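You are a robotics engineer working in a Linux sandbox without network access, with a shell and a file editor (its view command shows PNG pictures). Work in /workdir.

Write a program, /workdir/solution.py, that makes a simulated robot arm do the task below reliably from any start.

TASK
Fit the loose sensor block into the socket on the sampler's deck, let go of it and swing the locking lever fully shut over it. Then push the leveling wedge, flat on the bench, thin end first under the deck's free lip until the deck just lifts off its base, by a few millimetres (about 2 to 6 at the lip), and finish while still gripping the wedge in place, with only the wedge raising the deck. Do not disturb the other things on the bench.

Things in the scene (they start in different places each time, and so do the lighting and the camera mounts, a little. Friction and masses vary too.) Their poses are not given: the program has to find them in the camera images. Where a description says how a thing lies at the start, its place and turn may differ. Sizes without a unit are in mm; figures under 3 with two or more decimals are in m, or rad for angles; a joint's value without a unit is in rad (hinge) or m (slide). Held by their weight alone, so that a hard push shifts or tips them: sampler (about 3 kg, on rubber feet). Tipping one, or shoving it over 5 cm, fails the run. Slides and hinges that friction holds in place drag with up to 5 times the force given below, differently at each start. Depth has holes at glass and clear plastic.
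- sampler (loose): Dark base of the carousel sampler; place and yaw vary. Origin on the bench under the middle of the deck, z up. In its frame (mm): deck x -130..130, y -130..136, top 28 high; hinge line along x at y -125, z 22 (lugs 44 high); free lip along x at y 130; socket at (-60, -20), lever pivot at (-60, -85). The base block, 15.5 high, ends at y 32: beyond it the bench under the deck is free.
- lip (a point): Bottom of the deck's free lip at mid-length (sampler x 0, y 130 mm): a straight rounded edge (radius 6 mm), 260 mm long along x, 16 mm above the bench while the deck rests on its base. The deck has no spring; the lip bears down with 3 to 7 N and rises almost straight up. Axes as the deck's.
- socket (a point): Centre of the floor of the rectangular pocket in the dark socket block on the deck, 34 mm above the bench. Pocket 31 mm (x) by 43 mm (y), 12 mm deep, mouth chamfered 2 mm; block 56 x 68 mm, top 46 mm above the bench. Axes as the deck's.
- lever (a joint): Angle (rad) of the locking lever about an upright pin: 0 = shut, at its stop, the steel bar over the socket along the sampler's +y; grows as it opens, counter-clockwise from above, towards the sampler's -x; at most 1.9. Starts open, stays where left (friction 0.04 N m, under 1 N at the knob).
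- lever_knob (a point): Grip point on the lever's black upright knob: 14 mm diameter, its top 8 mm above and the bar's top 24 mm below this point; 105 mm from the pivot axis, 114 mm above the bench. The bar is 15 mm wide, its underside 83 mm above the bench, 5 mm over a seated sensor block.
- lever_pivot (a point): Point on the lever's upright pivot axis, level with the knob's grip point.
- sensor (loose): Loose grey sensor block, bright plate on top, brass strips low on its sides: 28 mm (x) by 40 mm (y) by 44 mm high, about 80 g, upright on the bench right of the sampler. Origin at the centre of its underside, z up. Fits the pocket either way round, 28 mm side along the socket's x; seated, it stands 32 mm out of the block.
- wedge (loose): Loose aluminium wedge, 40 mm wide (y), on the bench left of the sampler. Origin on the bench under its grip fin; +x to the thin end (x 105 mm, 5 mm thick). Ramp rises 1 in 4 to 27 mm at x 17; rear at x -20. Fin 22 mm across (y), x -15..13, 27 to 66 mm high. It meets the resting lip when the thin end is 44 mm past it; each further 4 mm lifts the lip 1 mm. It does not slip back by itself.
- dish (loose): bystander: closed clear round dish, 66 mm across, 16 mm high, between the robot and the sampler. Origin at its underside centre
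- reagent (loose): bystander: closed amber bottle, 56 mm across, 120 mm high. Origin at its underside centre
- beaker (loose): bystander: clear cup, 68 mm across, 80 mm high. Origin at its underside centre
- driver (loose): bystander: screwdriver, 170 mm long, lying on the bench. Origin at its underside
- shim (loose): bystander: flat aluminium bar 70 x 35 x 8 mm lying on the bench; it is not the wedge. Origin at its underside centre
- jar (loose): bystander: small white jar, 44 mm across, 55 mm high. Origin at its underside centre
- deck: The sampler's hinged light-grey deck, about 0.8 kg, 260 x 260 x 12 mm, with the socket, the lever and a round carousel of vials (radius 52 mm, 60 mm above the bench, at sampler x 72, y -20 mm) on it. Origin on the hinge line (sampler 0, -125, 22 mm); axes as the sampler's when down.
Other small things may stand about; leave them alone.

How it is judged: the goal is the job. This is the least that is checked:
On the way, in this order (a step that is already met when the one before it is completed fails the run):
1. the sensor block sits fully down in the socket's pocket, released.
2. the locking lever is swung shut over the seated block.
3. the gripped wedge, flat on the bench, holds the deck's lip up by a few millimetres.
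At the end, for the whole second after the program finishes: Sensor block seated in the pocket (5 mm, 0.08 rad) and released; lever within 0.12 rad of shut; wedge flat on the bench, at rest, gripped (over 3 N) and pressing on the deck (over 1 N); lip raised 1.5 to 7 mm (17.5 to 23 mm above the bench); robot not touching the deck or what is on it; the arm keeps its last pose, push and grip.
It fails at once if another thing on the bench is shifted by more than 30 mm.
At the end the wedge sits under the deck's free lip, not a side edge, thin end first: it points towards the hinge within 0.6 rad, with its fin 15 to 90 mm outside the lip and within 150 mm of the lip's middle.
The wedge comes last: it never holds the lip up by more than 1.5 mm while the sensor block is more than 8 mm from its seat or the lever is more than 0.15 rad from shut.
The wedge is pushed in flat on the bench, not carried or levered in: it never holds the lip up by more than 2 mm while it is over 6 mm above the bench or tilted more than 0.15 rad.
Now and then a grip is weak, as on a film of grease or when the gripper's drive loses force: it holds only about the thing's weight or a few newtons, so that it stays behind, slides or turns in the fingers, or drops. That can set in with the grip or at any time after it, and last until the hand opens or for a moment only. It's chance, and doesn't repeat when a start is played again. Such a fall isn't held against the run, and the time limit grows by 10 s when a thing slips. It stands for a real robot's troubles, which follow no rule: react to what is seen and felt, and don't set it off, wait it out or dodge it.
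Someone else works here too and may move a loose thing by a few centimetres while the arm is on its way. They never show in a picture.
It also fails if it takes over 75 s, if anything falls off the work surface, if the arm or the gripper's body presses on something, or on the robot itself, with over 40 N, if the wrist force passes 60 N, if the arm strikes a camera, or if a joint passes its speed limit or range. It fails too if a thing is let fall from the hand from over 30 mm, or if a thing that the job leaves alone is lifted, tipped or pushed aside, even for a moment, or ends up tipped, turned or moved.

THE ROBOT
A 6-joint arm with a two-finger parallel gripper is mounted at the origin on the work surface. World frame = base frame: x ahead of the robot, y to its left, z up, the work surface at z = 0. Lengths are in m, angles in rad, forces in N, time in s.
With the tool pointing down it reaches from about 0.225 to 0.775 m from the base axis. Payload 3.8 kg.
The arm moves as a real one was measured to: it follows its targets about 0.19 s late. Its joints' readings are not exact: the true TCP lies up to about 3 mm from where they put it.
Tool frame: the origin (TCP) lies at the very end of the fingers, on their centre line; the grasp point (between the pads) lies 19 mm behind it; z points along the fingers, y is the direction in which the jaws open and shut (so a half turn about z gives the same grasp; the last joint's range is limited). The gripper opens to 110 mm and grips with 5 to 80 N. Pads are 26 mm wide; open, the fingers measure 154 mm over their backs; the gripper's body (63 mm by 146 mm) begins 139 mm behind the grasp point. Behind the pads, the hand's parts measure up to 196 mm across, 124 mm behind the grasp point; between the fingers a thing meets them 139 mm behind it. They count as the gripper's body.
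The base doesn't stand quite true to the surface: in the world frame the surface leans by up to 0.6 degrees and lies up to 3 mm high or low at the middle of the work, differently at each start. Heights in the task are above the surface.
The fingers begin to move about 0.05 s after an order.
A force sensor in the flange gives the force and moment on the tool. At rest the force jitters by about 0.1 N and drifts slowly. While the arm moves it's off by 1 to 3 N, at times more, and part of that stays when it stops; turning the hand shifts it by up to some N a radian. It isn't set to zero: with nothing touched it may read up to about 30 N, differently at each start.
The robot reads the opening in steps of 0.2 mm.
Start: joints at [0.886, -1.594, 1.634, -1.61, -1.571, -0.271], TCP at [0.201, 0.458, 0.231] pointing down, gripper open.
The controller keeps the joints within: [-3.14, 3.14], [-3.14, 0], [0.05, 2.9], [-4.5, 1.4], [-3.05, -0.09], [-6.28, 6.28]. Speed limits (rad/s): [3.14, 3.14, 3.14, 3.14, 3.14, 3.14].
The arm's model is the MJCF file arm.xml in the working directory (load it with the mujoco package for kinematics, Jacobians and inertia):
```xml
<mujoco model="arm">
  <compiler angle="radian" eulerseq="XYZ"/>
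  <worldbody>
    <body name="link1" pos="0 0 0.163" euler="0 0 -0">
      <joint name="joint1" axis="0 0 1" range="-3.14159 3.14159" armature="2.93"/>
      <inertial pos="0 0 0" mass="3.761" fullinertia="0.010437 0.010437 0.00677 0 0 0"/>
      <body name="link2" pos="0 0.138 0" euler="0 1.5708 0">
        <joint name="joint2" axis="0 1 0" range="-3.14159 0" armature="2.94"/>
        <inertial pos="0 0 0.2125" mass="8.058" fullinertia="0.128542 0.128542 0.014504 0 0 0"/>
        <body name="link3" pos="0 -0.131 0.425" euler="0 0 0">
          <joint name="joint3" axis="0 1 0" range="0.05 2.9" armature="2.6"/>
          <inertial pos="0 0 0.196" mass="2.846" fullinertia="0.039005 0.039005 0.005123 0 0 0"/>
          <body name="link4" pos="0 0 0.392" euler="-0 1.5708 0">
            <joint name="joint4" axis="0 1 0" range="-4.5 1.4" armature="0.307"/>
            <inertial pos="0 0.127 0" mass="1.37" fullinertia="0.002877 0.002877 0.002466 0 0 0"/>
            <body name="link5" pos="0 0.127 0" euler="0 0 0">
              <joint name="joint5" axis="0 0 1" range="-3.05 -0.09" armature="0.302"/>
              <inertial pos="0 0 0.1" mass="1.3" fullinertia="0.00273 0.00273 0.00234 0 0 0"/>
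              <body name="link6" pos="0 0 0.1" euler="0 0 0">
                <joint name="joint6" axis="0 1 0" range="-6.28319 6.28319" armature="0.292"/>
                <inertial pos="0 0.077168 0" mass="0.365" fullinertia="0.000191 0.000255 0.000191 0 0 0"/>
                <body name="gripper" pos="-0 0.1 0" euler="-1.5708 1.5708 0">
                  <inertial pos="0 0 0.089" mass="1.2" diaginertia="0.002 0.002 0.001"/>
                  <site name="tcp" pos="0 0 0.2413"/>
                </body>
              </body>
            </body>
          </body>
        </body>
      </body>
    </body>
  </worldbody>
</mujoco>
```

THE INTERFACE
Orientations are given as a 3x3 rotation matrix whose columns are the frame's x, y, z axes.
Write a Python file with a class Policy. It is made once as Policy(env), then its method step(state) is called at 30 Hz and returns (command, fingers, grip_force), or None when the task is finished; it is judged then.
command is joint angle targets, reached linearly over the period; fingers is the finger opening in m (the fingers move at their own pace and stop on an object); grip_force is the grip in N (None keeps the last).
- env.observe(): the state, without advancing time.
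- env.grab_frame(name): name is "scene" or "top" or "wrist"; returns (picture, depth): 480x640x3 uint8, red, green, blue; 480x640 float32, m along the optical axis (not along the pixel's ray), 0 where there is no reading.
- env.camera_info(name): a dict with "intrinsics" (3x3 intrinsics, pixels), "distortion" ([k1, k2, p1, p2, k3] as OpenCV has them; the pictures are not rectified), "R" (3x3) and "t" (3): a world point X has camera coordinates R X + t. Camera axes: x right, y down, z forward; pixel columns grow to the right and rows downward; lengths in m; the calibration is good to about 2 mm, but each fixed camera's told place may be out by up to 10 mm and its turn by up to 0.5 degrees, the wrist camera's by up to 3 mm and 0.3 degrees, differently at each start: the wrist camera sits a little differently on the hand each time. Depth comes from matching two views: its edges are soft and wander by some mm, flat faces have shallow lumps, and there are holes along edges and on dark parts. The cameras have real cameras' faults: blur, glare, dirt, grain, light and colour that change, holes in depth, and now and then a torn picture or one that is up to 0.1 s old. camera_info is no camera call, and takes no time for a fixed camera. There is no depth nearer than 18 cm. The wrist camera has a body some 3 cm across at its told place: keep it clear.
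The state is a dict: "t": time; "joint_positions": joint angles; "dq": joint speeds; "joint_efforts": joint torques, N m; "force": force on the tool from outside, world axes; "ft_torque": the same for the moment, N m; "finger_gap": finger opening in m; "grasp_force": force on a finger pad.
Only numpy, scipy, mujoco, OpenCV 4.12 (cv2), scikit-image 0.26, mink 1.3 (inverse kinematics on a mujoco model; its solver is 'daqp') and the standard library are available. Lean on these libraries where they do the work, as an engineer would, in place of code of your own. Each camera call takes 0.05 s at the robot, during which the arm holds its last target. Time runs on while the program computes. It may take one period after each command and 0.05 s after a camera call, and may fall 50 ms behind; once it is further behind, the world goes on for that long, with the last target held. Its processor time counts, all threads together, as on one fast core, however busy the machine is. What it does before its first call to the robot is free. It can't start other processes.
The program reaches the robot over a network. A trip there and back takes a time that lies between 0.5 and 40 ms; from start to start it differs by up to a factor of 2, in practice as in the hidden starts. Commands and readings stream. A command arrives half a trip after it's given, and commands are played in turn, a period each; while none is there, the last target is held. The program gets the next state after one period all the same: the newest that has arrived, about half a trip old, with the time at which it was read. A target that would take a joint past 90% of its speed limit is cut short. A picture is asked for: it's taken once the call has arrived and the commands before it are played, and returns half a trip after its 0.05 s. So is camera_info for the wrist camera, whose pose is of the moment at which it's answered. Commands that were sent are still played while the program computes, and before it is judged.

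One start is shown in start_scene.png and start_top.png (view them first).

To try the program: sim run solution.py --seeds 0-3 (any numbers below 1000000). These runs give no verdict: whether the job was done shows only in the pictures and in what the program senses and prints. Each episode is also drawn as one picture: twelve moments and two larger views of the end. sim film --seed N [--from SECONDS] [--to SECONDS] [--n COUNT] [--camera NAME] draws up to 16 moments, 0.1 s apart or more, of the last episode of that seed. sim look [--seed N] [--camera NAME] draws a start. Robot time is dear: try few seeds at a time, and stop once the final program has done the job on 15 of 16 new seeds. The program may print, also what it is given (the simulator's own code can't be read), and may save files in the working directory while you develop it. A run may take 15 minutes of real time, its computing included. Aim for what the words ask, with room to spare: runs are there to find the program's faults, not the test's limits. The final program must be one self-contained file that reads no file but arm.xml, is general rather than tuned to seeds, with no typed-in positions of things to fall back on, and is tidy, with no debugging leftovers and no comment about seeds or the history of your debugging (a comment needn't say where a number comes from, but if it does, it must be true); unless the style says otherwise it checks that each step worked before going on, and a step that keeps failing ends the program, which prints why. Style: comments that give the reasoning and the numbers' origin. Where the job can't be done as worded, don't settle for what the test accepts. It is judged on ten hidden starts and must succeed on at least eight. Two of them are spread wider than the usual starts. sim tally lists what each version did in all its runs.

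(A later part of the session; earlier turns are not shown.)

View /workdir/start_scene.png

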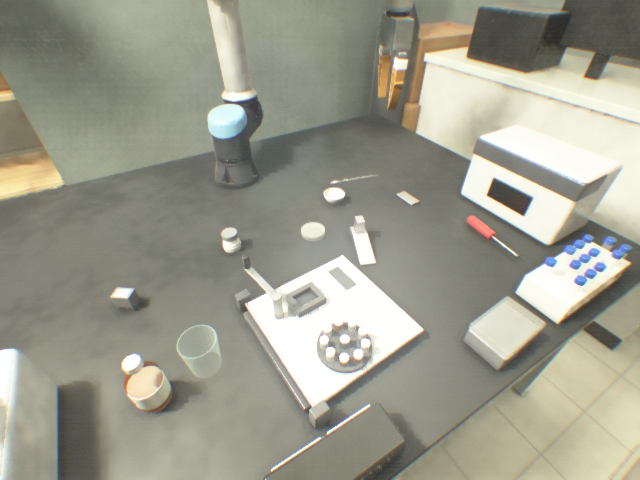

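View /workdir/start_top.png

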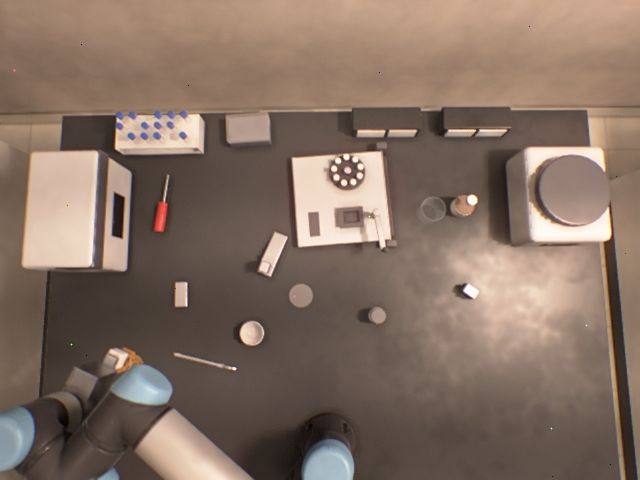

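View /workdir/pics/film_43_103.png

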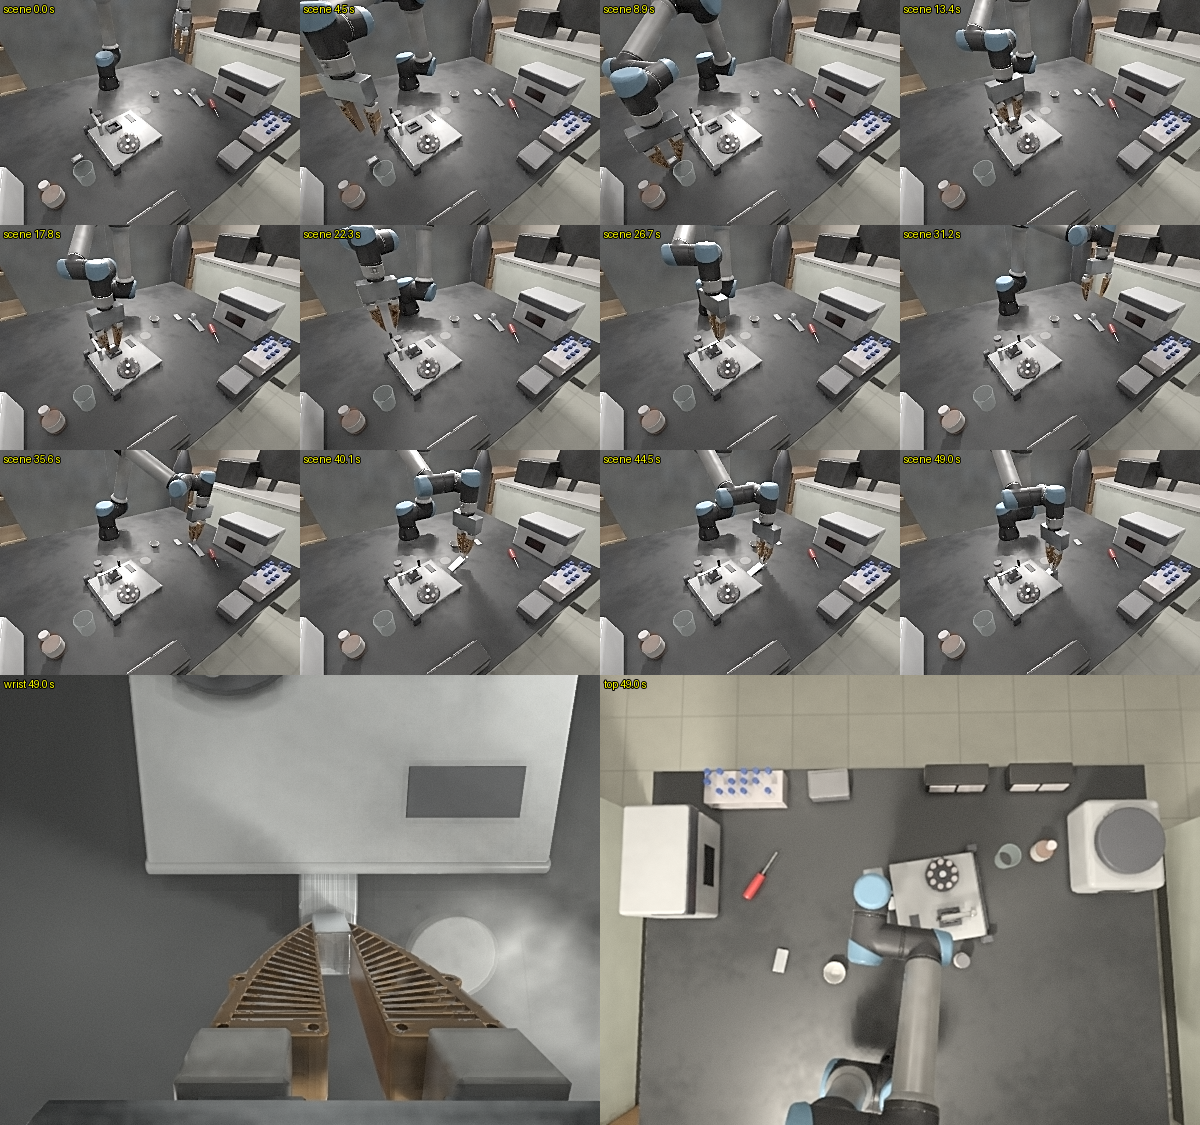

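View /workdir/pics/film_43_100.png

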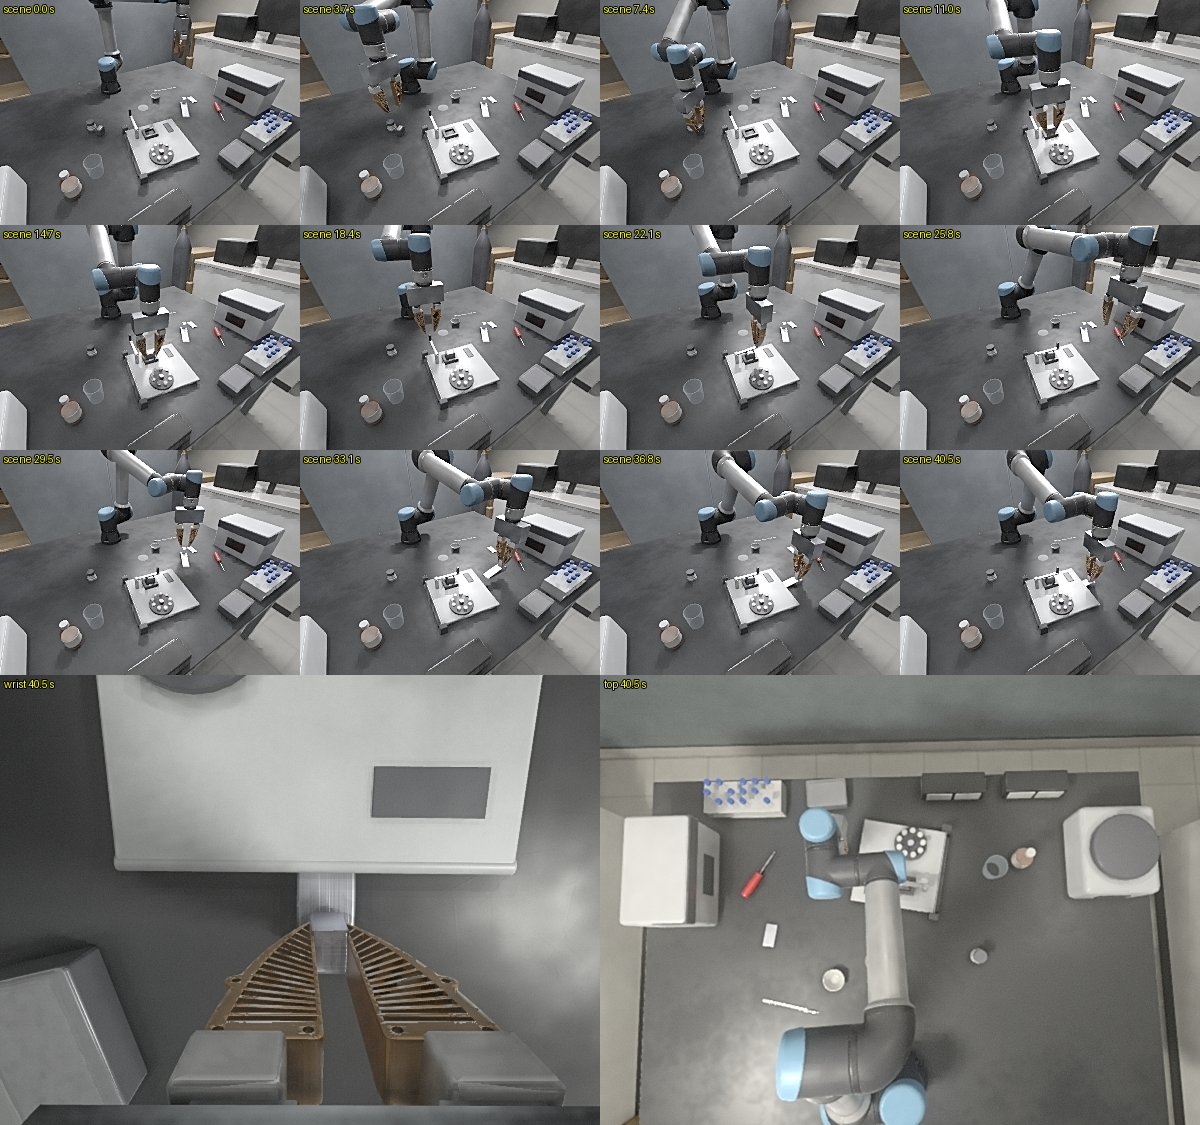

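```bash
cd /workdir && md5sum solution.py && sim run solution.py --seeds 104-107
```

```text
1f0feacb412741ffbd4abd302f89640d  solution.py
seed 104: ran (44.27 s, 0.22 s of it while the program computed)
  peaks (forces smoothed over 0.04 s; joint_speed as a share of its limit): {'wrist_N': 11.13, 'joint_speed': 0.69}
  printed:
      8.1 s  the grip is weakening: squeezing harder
      8.7 s  the grip is weak: gripping afresh
     16.7 s  the block stopped on the socket's rim
     22.1 s  the block is seated: its foot is -0.0 mm over the pocket's floor
     28.8 s  the lever is shut: -0.008 rad
     42.9 s  the lip is up by 3.5 mm (3.9 by the wedge's place); grip 40 N
     42.9 s  done
seed 105: ran (41.23 s, 0.2 s of it while the program computed)
  peaks (forces smoothed over 0.04 s; joint_speed as a share of its limit): {'wrist_N': 9.55, 'joint_speed': 0.7}; upsets: ['sensor was moved 29 mm at 2.5 s']
  printed:
     18.8 s  the block is seated: its foot is 0.2 mm over the pocket's floor
     25.0 s  the lever is shut: -0.001 rad
     39.9 s  the lip is up by 3.7 mm (4.0 by the wedge's place); grip 40 N
     39.9 s  done
seed 106: ran (40.77 s, 0.25 s of it while the program computed)
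  peaks (forces smoothed over 0.04 s; joint_speed as a share of its limit): {'wrist_N': 10.1, 'joint_speed': 0.7}
  printed:
     18.7 s  the block is seated: its foot is 0.9 mm over the pocket's floor
     25.4 s  the lever is shut: 0.004 rad
     39.4 s  the lip is up by 3.3 mm (3.4 by the wedge's place); grip 40 N
     39.4 s  done
seed 107: ran (38.48 s, 0.23 s of it while the program computed)
  peaks (forces smoothed over 0.04 s; joint_speed as a share of its limit): {'wrist_N': 11.42, 'joint_speed': 0.69}
  printed:
     17.0 s  the block is seated: its foot is 0.1 mm over the pocket's floor
     23.1 s  the lever is shut: -0.012 rad
     37.1 s  the lip is up by 3.8 mm (4.1 by the wedge's place); grip 40 N
     37.1 s  done
seed 104 drawn, picture: /workdir/pics/film_47_104.png
seed 105 drawn, picture: /workdir/pics/film_47_105.png
seed 106 drawn, picture: /workdir/pics/film_47_106.png
seed 107 drawn, picture: /workdir/pics/film_47_107.png
4 run
```

```bash
cd /workdir && sim run solution.py --seeds 108-111
```

View /workdir/pics/film_47_106.png

```text
seed 108: ran (40.47 s, 0.22 s of it while the program computed)
  peaks (forces smoothed over 0.04 s; joint_speed as a share of its limit): {'wrist_N': 8.3, 'joint_speed': 0.69}; upsets: ['sensor was moved 27 mm at 3.8 s']
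  printed:
      3.2 s  seat the block: the wrist camera does not show the block
     18.9 s  the block is seated: its foot is 0.1 mm over the pocket's floor
     25.6 s  the lever is shut: 0.008 rad
     39.1 s  the lip is up by 3.9 mm (4.1 by the wedge's place); grip 40 N
     39.1 s  done
seed 109: ran (39.15 s, 0.23 s of it while the program computed)
  peaks (forces smoothed over 0.04 s; joint_speed as a share of its limit): {'wrist_N': 12.59, 'joint_speed': 0.68}
  printed:
     17.2 s  the block is seated: its foot is 0.1 mm over the pocket's floor
     23.5 s  the lever is shut: -0.007 rad
     37.8 s  the lip is up by 3.8 mm (3.9 by the wedge's place); grip 40 N
     37.8 s  done
seed 110: ran (40.32 s, 0.2 s of it while the program computed)
  peaks (forces smoothed over 0.04 s; joint_speed as a share of its limit): {'wrist_N': 10.55, 'joint_speed': 0.67}
  printed:
     18.2 s  the block is seated: its foot is 0.1 mm over the pocket's floor
     24.5 s  the lever is shut: 0.004 rad
     38.9 s  the lip is up by 3.6 mm (3.8 by the wedge's place); grip 40 N
     38.9 s  done
seed 111: ran (40.49 s, 0.23 s of it while the program computed)
  peaks (forces smoothed over 0.04 s; joint_speed as a share of its limit): {'wrist_N': 11.29, 'joint_speed': 0.69}
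  printed:
     13.7 s  the block stopped on the socket's rim
     18.9 s  the block is seated: its foot is -0.1 mm over the pocket's floor
     25.1 s  the lever is shut: 0.006 rad
     39.1 s  the lip is up by 3.5 mm (4.4 by the wedge's place); grip 40 N
     39.1 s  done
seed 108 drawn, picture: /workdir/pics/film_51_108.png
seed 109 drawn, picture: /workdir/pics/film_51_109.png
seed 110 drawn, picture: /workdir/pics/film_51_110.png
seed 111 drawn, picture: /workdir/pics/film_51_111.png
4 run
```

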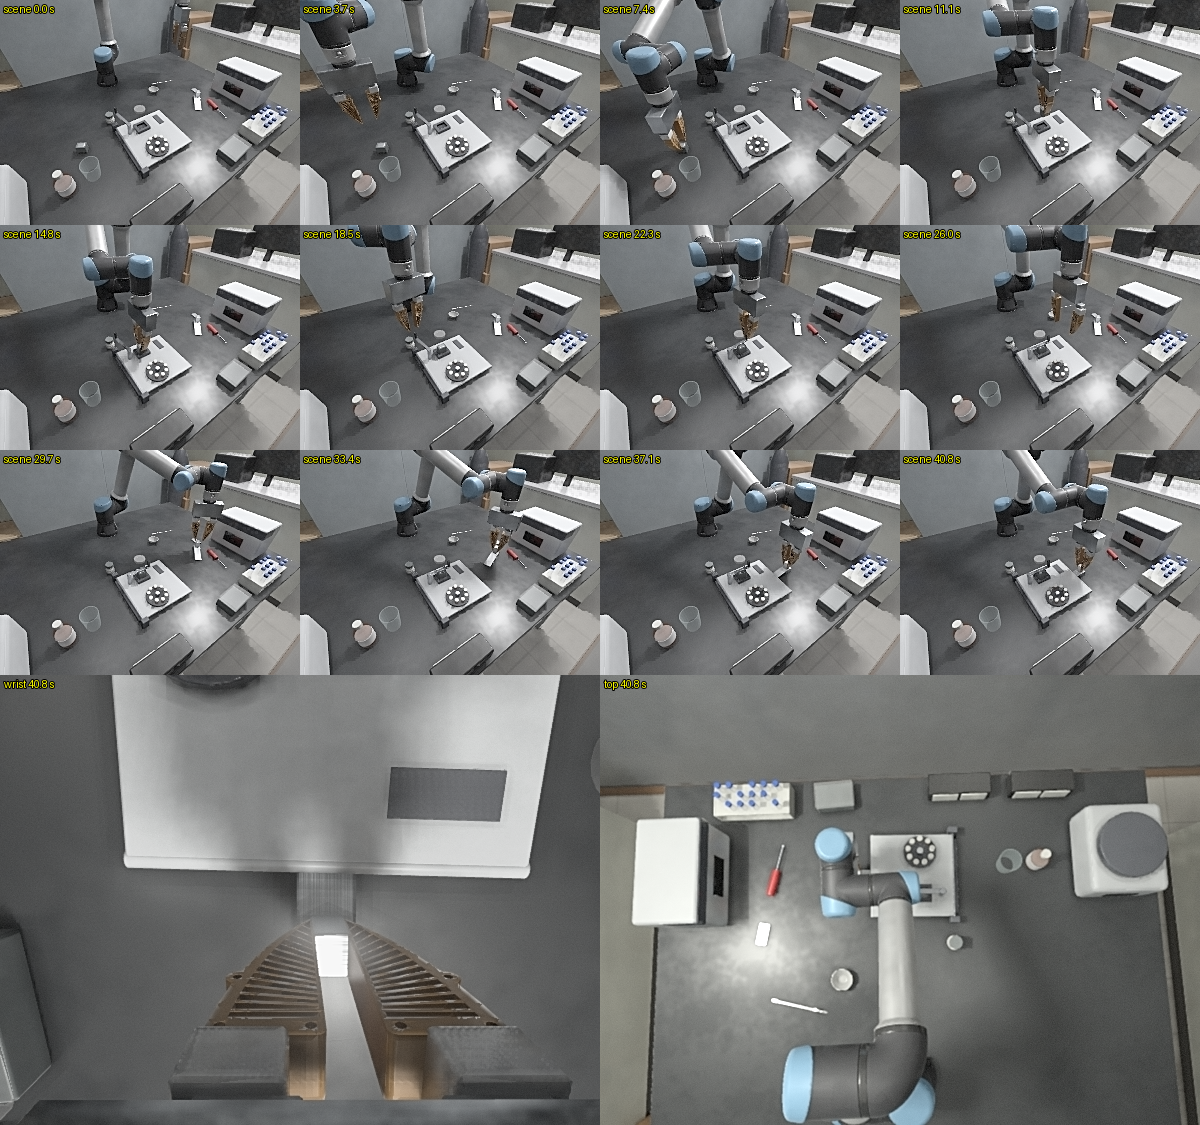

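```bash
cd /workdir && sim run solution.py --seeds 112-115
```

```text
seed 112: ran (41.32 s, 0.23 s of it while the program computed)
  peaks (forces smoothed over 0.04 s; joint_speed as a share of its limit): {'wrist_N': 10.22, 'joint_speed': 0.68}
  printed:
     18.7 s  the block is seated: its foot is -0.0 mm over the pocket's floor
     25.4 s  the lever is shut: -0.002 rad
     40.0 s  the lip is up by 3.7 mm (4.1 by the wedge's place); grip 40 N
     40.0 s  done
seed 113: ran (40.76 s, 0.21 s of it while the program computed)
  peaks (forces smoothed over 0.04 s; joint_speed as a share of its limit): {'wrist_N': 10.41, 'joint_speed': 0.71}
  printed:
     18.7 s  the block is seated: its foot is 0.5 mm over the pocket's floor
     24.9 s  the lever is shut: -0.013 rad
     39.4 s  the lip is up by 3.9 mm (4.0 by the wedge's place); grip 40 N
     39.4 s  done
seed 114: ran (41.68 s, 0.24 s of it while the program computed)
  peaks (forces smoothed over 0.04 s; joint_speed as a share of its limit): {'wrist_N': 12.29, 'joint_speed': 0.68}
  printed:
     17.6 s  the block is seated: its foot is 0.7 mm over the pocket's floor
     24.2 s  the lever is shut: -0.002 rad
     30.5 s  the grip is weakening: squeezing harder
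     31.1 s  the grip is weak: gripping afresh
     40.3 s  the lip is up by 3.4 mm (3.8 by the wedge's place); grip 40 N
     40.3 s  done
seed 115: ran (39.68 s, 0.23 s of it while the program computed)
  peaks (forces smoothed over 0.04 s; joint_speed as a share of its limit): {'wrist_N': 10.25, 'joint_speed': 0.71}
  printed:
     18.0 s  the block is seated: its foot is -0.3 mm over the pocket's floor
     24.3 s  the lever is shut: 0.007 rad
     38.3 s  the lip is up by 3.7 mm (4.4 by the wedge's place); grip 40 N
     38.3 s  done
seed 112 drawn, picture: /workdir/pics/film_55_112.png
seed 113 drawn, picture: /workdir/pics/film_55_113.png
seed 114 drawn, picture: /workdir/pics/film_55_114.png
seed 115 drawn, picture: /workdir/pics/film_55_115.png
4 run
```

```bash
cd /workdir && md5sum solution.py && sim tally | tail -25; python - <<'EOF'
import cv2,glob,numpy as np
for k,rng in enumerate((range(100,108),range(108,116))):
    rows=[]
    for s in rng:
        im=cv2.imread(glob.glob(f'pics/film_*_{s}.png')[0])
        a=im[0:225,0:300]; b=im[450:675,900:1200]; w=cv2.resize(im[675:,:600],(300,225))
        t=np.hstack([a,b,w]).copy(); cv2.putText(t,str(s),(5,215),0,0.7,(0,255,0),2); rows.append(t)
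    cv2.imwrite(f'ends{k}.png',np.hstack([np.vstack(rows[:4]),np.vstack(rows[4:])]))
EOF
grep -n -i "seed\|DBG\|open(\|pickle" solution.py
```

View /workdir/ends0.png

View /workdir/ends1.png

```text
1f0feacb412741ffbd4abd302f89640d  solution.py
versions 1-4: 13 runs
version 5, dev.py: 4 runs, on seeds 10-13; peak wrist force 13 N, highest fall 0 mm, largest shift of a thing to be left alone 0 mm
version 6, dev.py: 6 runs, on seeds 14-19; peak wrist force 13 N, highest fall 0 mm, largest shift of a thing to be left alone 0 mm
version 7, dev.py: 2 runs, on seeds 14-15; peak wrist force 2 N, highest fall 0 mm, largest shift of a thing to be left alone 0 mm
version 8, dev.py: 1 runs, on seeds 14; peak wrist force 13 N, highest fall 0 mm, largest shift of a thing to be left alone 0 mm
version 9, dev.py: 4 runs, on seeds 20-23; peak wrist force 15 N, highest fall 67 mm, largest shift of a thing to be left alone 1 mm
version 10, dev.py: 1 runs, on seeds 21; peak wrist force 12 N, highest fall 43 mm, largest shift of a thing to be left alone 0 mm
version 11, dev.py: 3 runs, on seeds 23-25; peak wrist force 13 N, highest fall 28 mm, largest shift of a thing to be left alone 0 mm
version 12, dev.py: 1 runs, on seeds 26; peak wrist force 10 N, highest fall 75 mm, largest shift of a thing to be left alone 0 mm
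version 13, dev.py: 1 runs, on seeds 27; peak wrist force 16 N, highest fall 0 mm, largest shift of a thing to be left alone 0 mm
version 14, dev.py: 2 runs, on seeds 26-27; peak wrist force 12 N, highest fall 0 mm, largest shift of a thing to be left alone 0 mm
version 15, dev.py: 1 runs, on seeds 20; peak wrist force 16 N, highest fall 78 mm, largest shift of a thing to be left alone 0 mm
version 16, solution.py as it stands: 16 runs, on seeds 100-115; peak wrist force 15 N, highest fall 0 mm, largest shift of a thing to be left alone 0 mm
```

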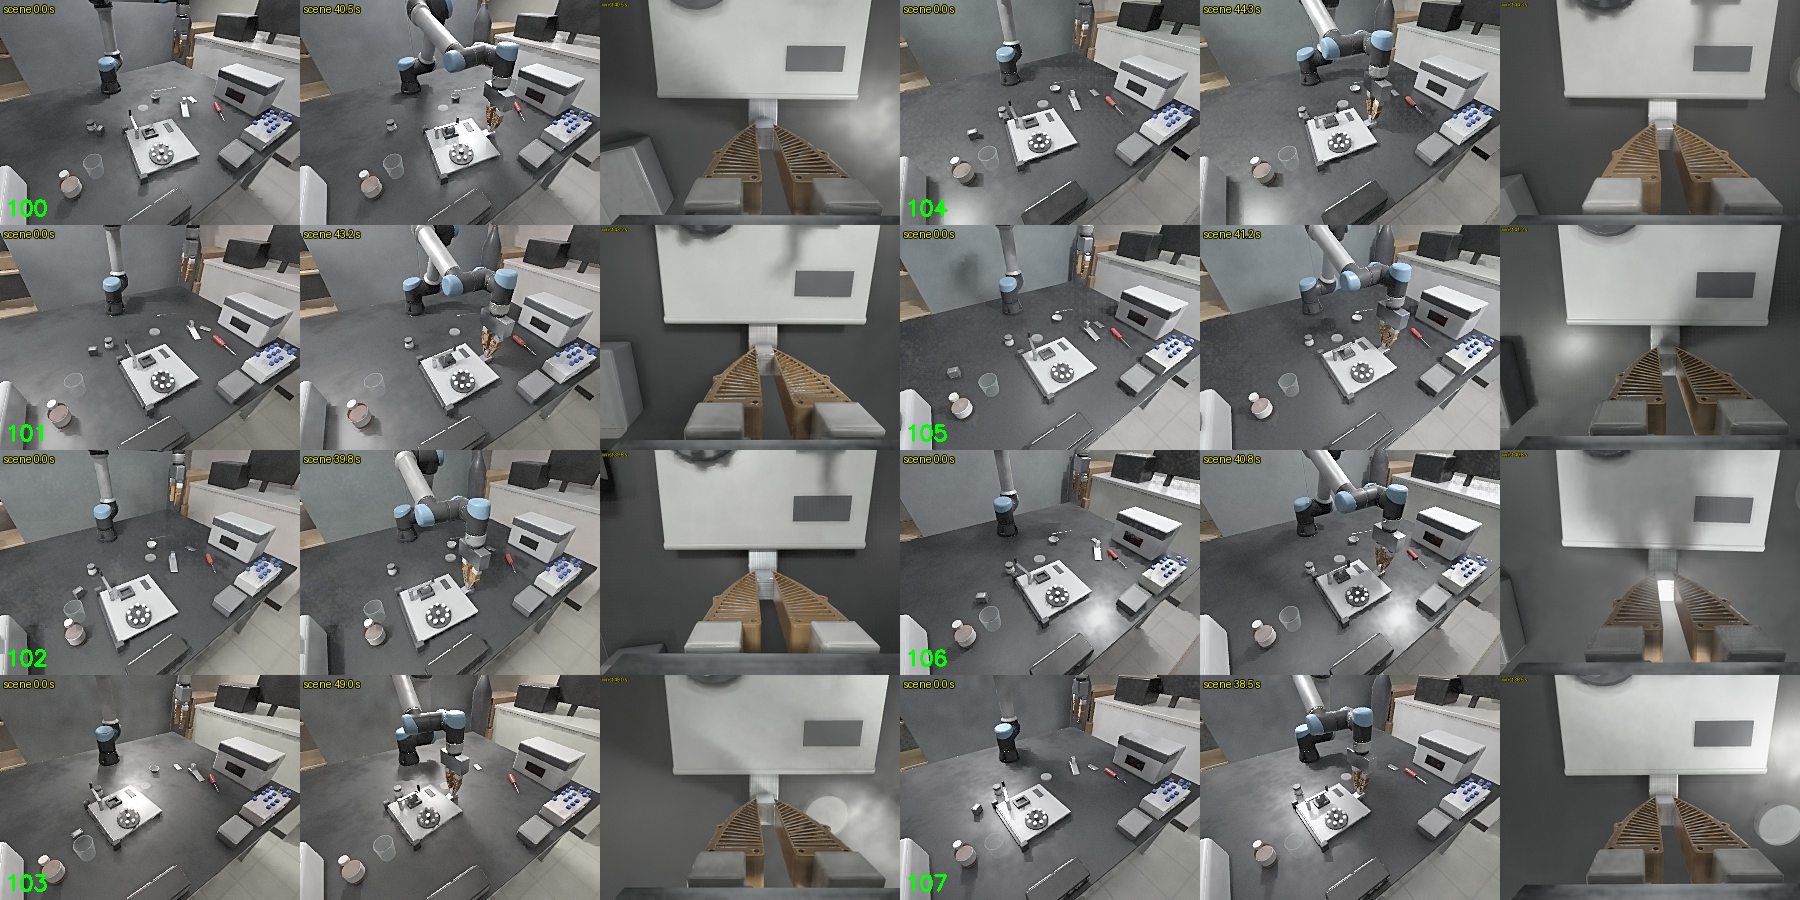

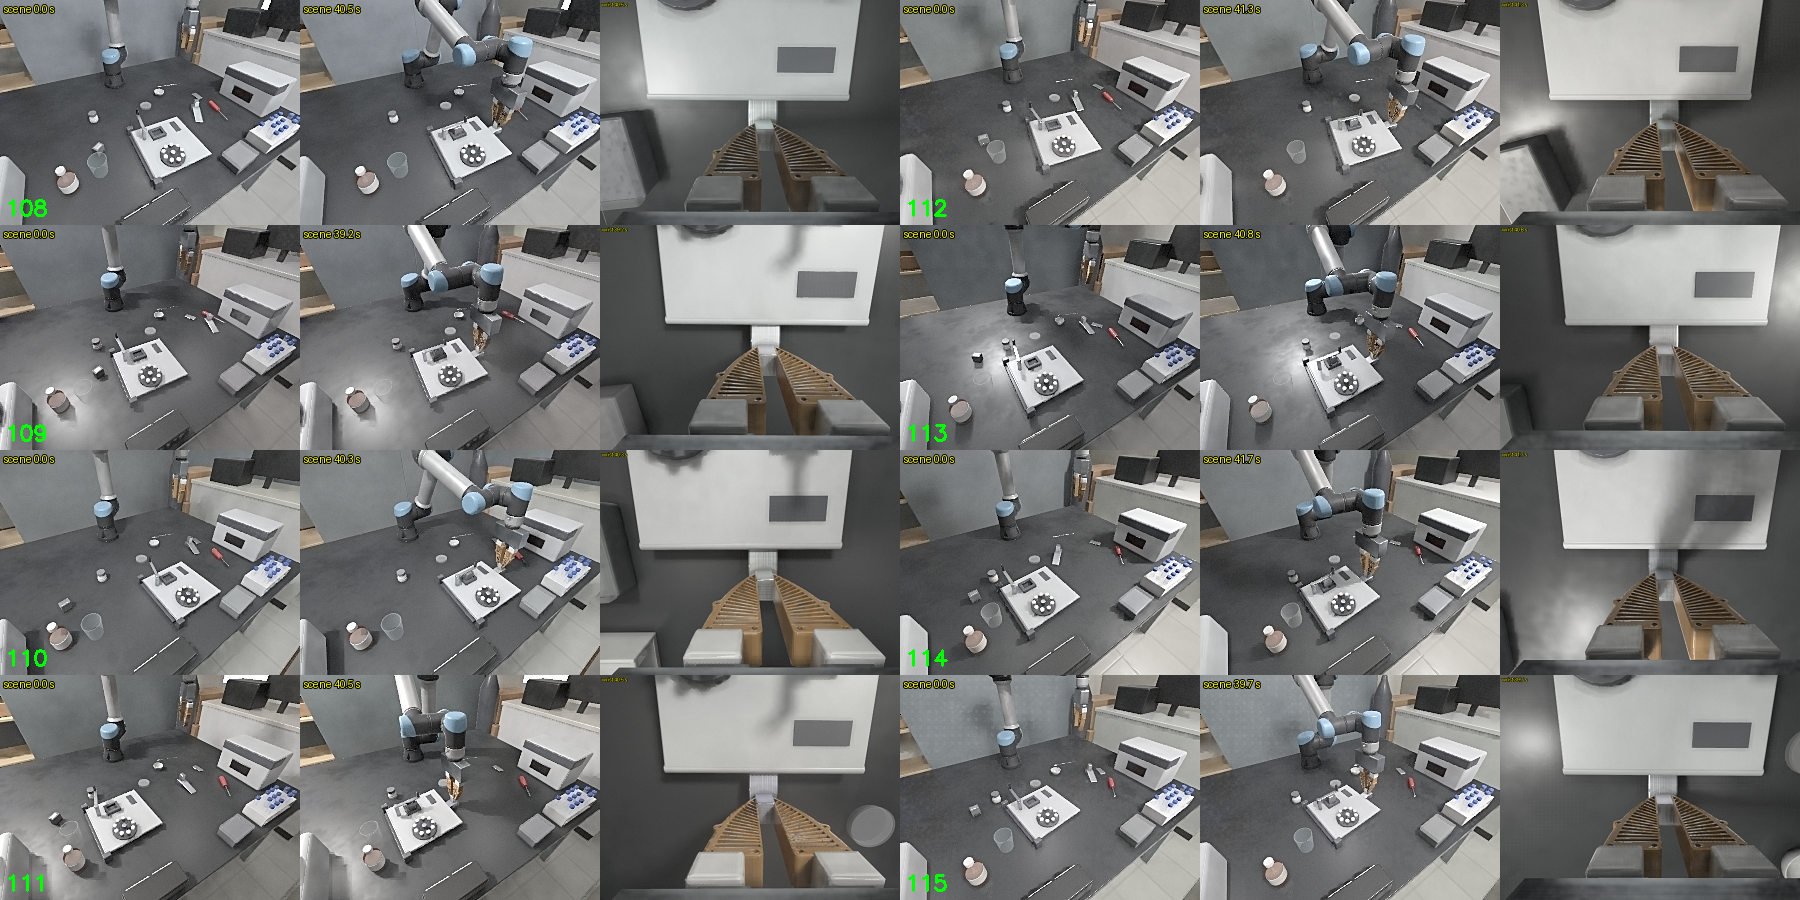

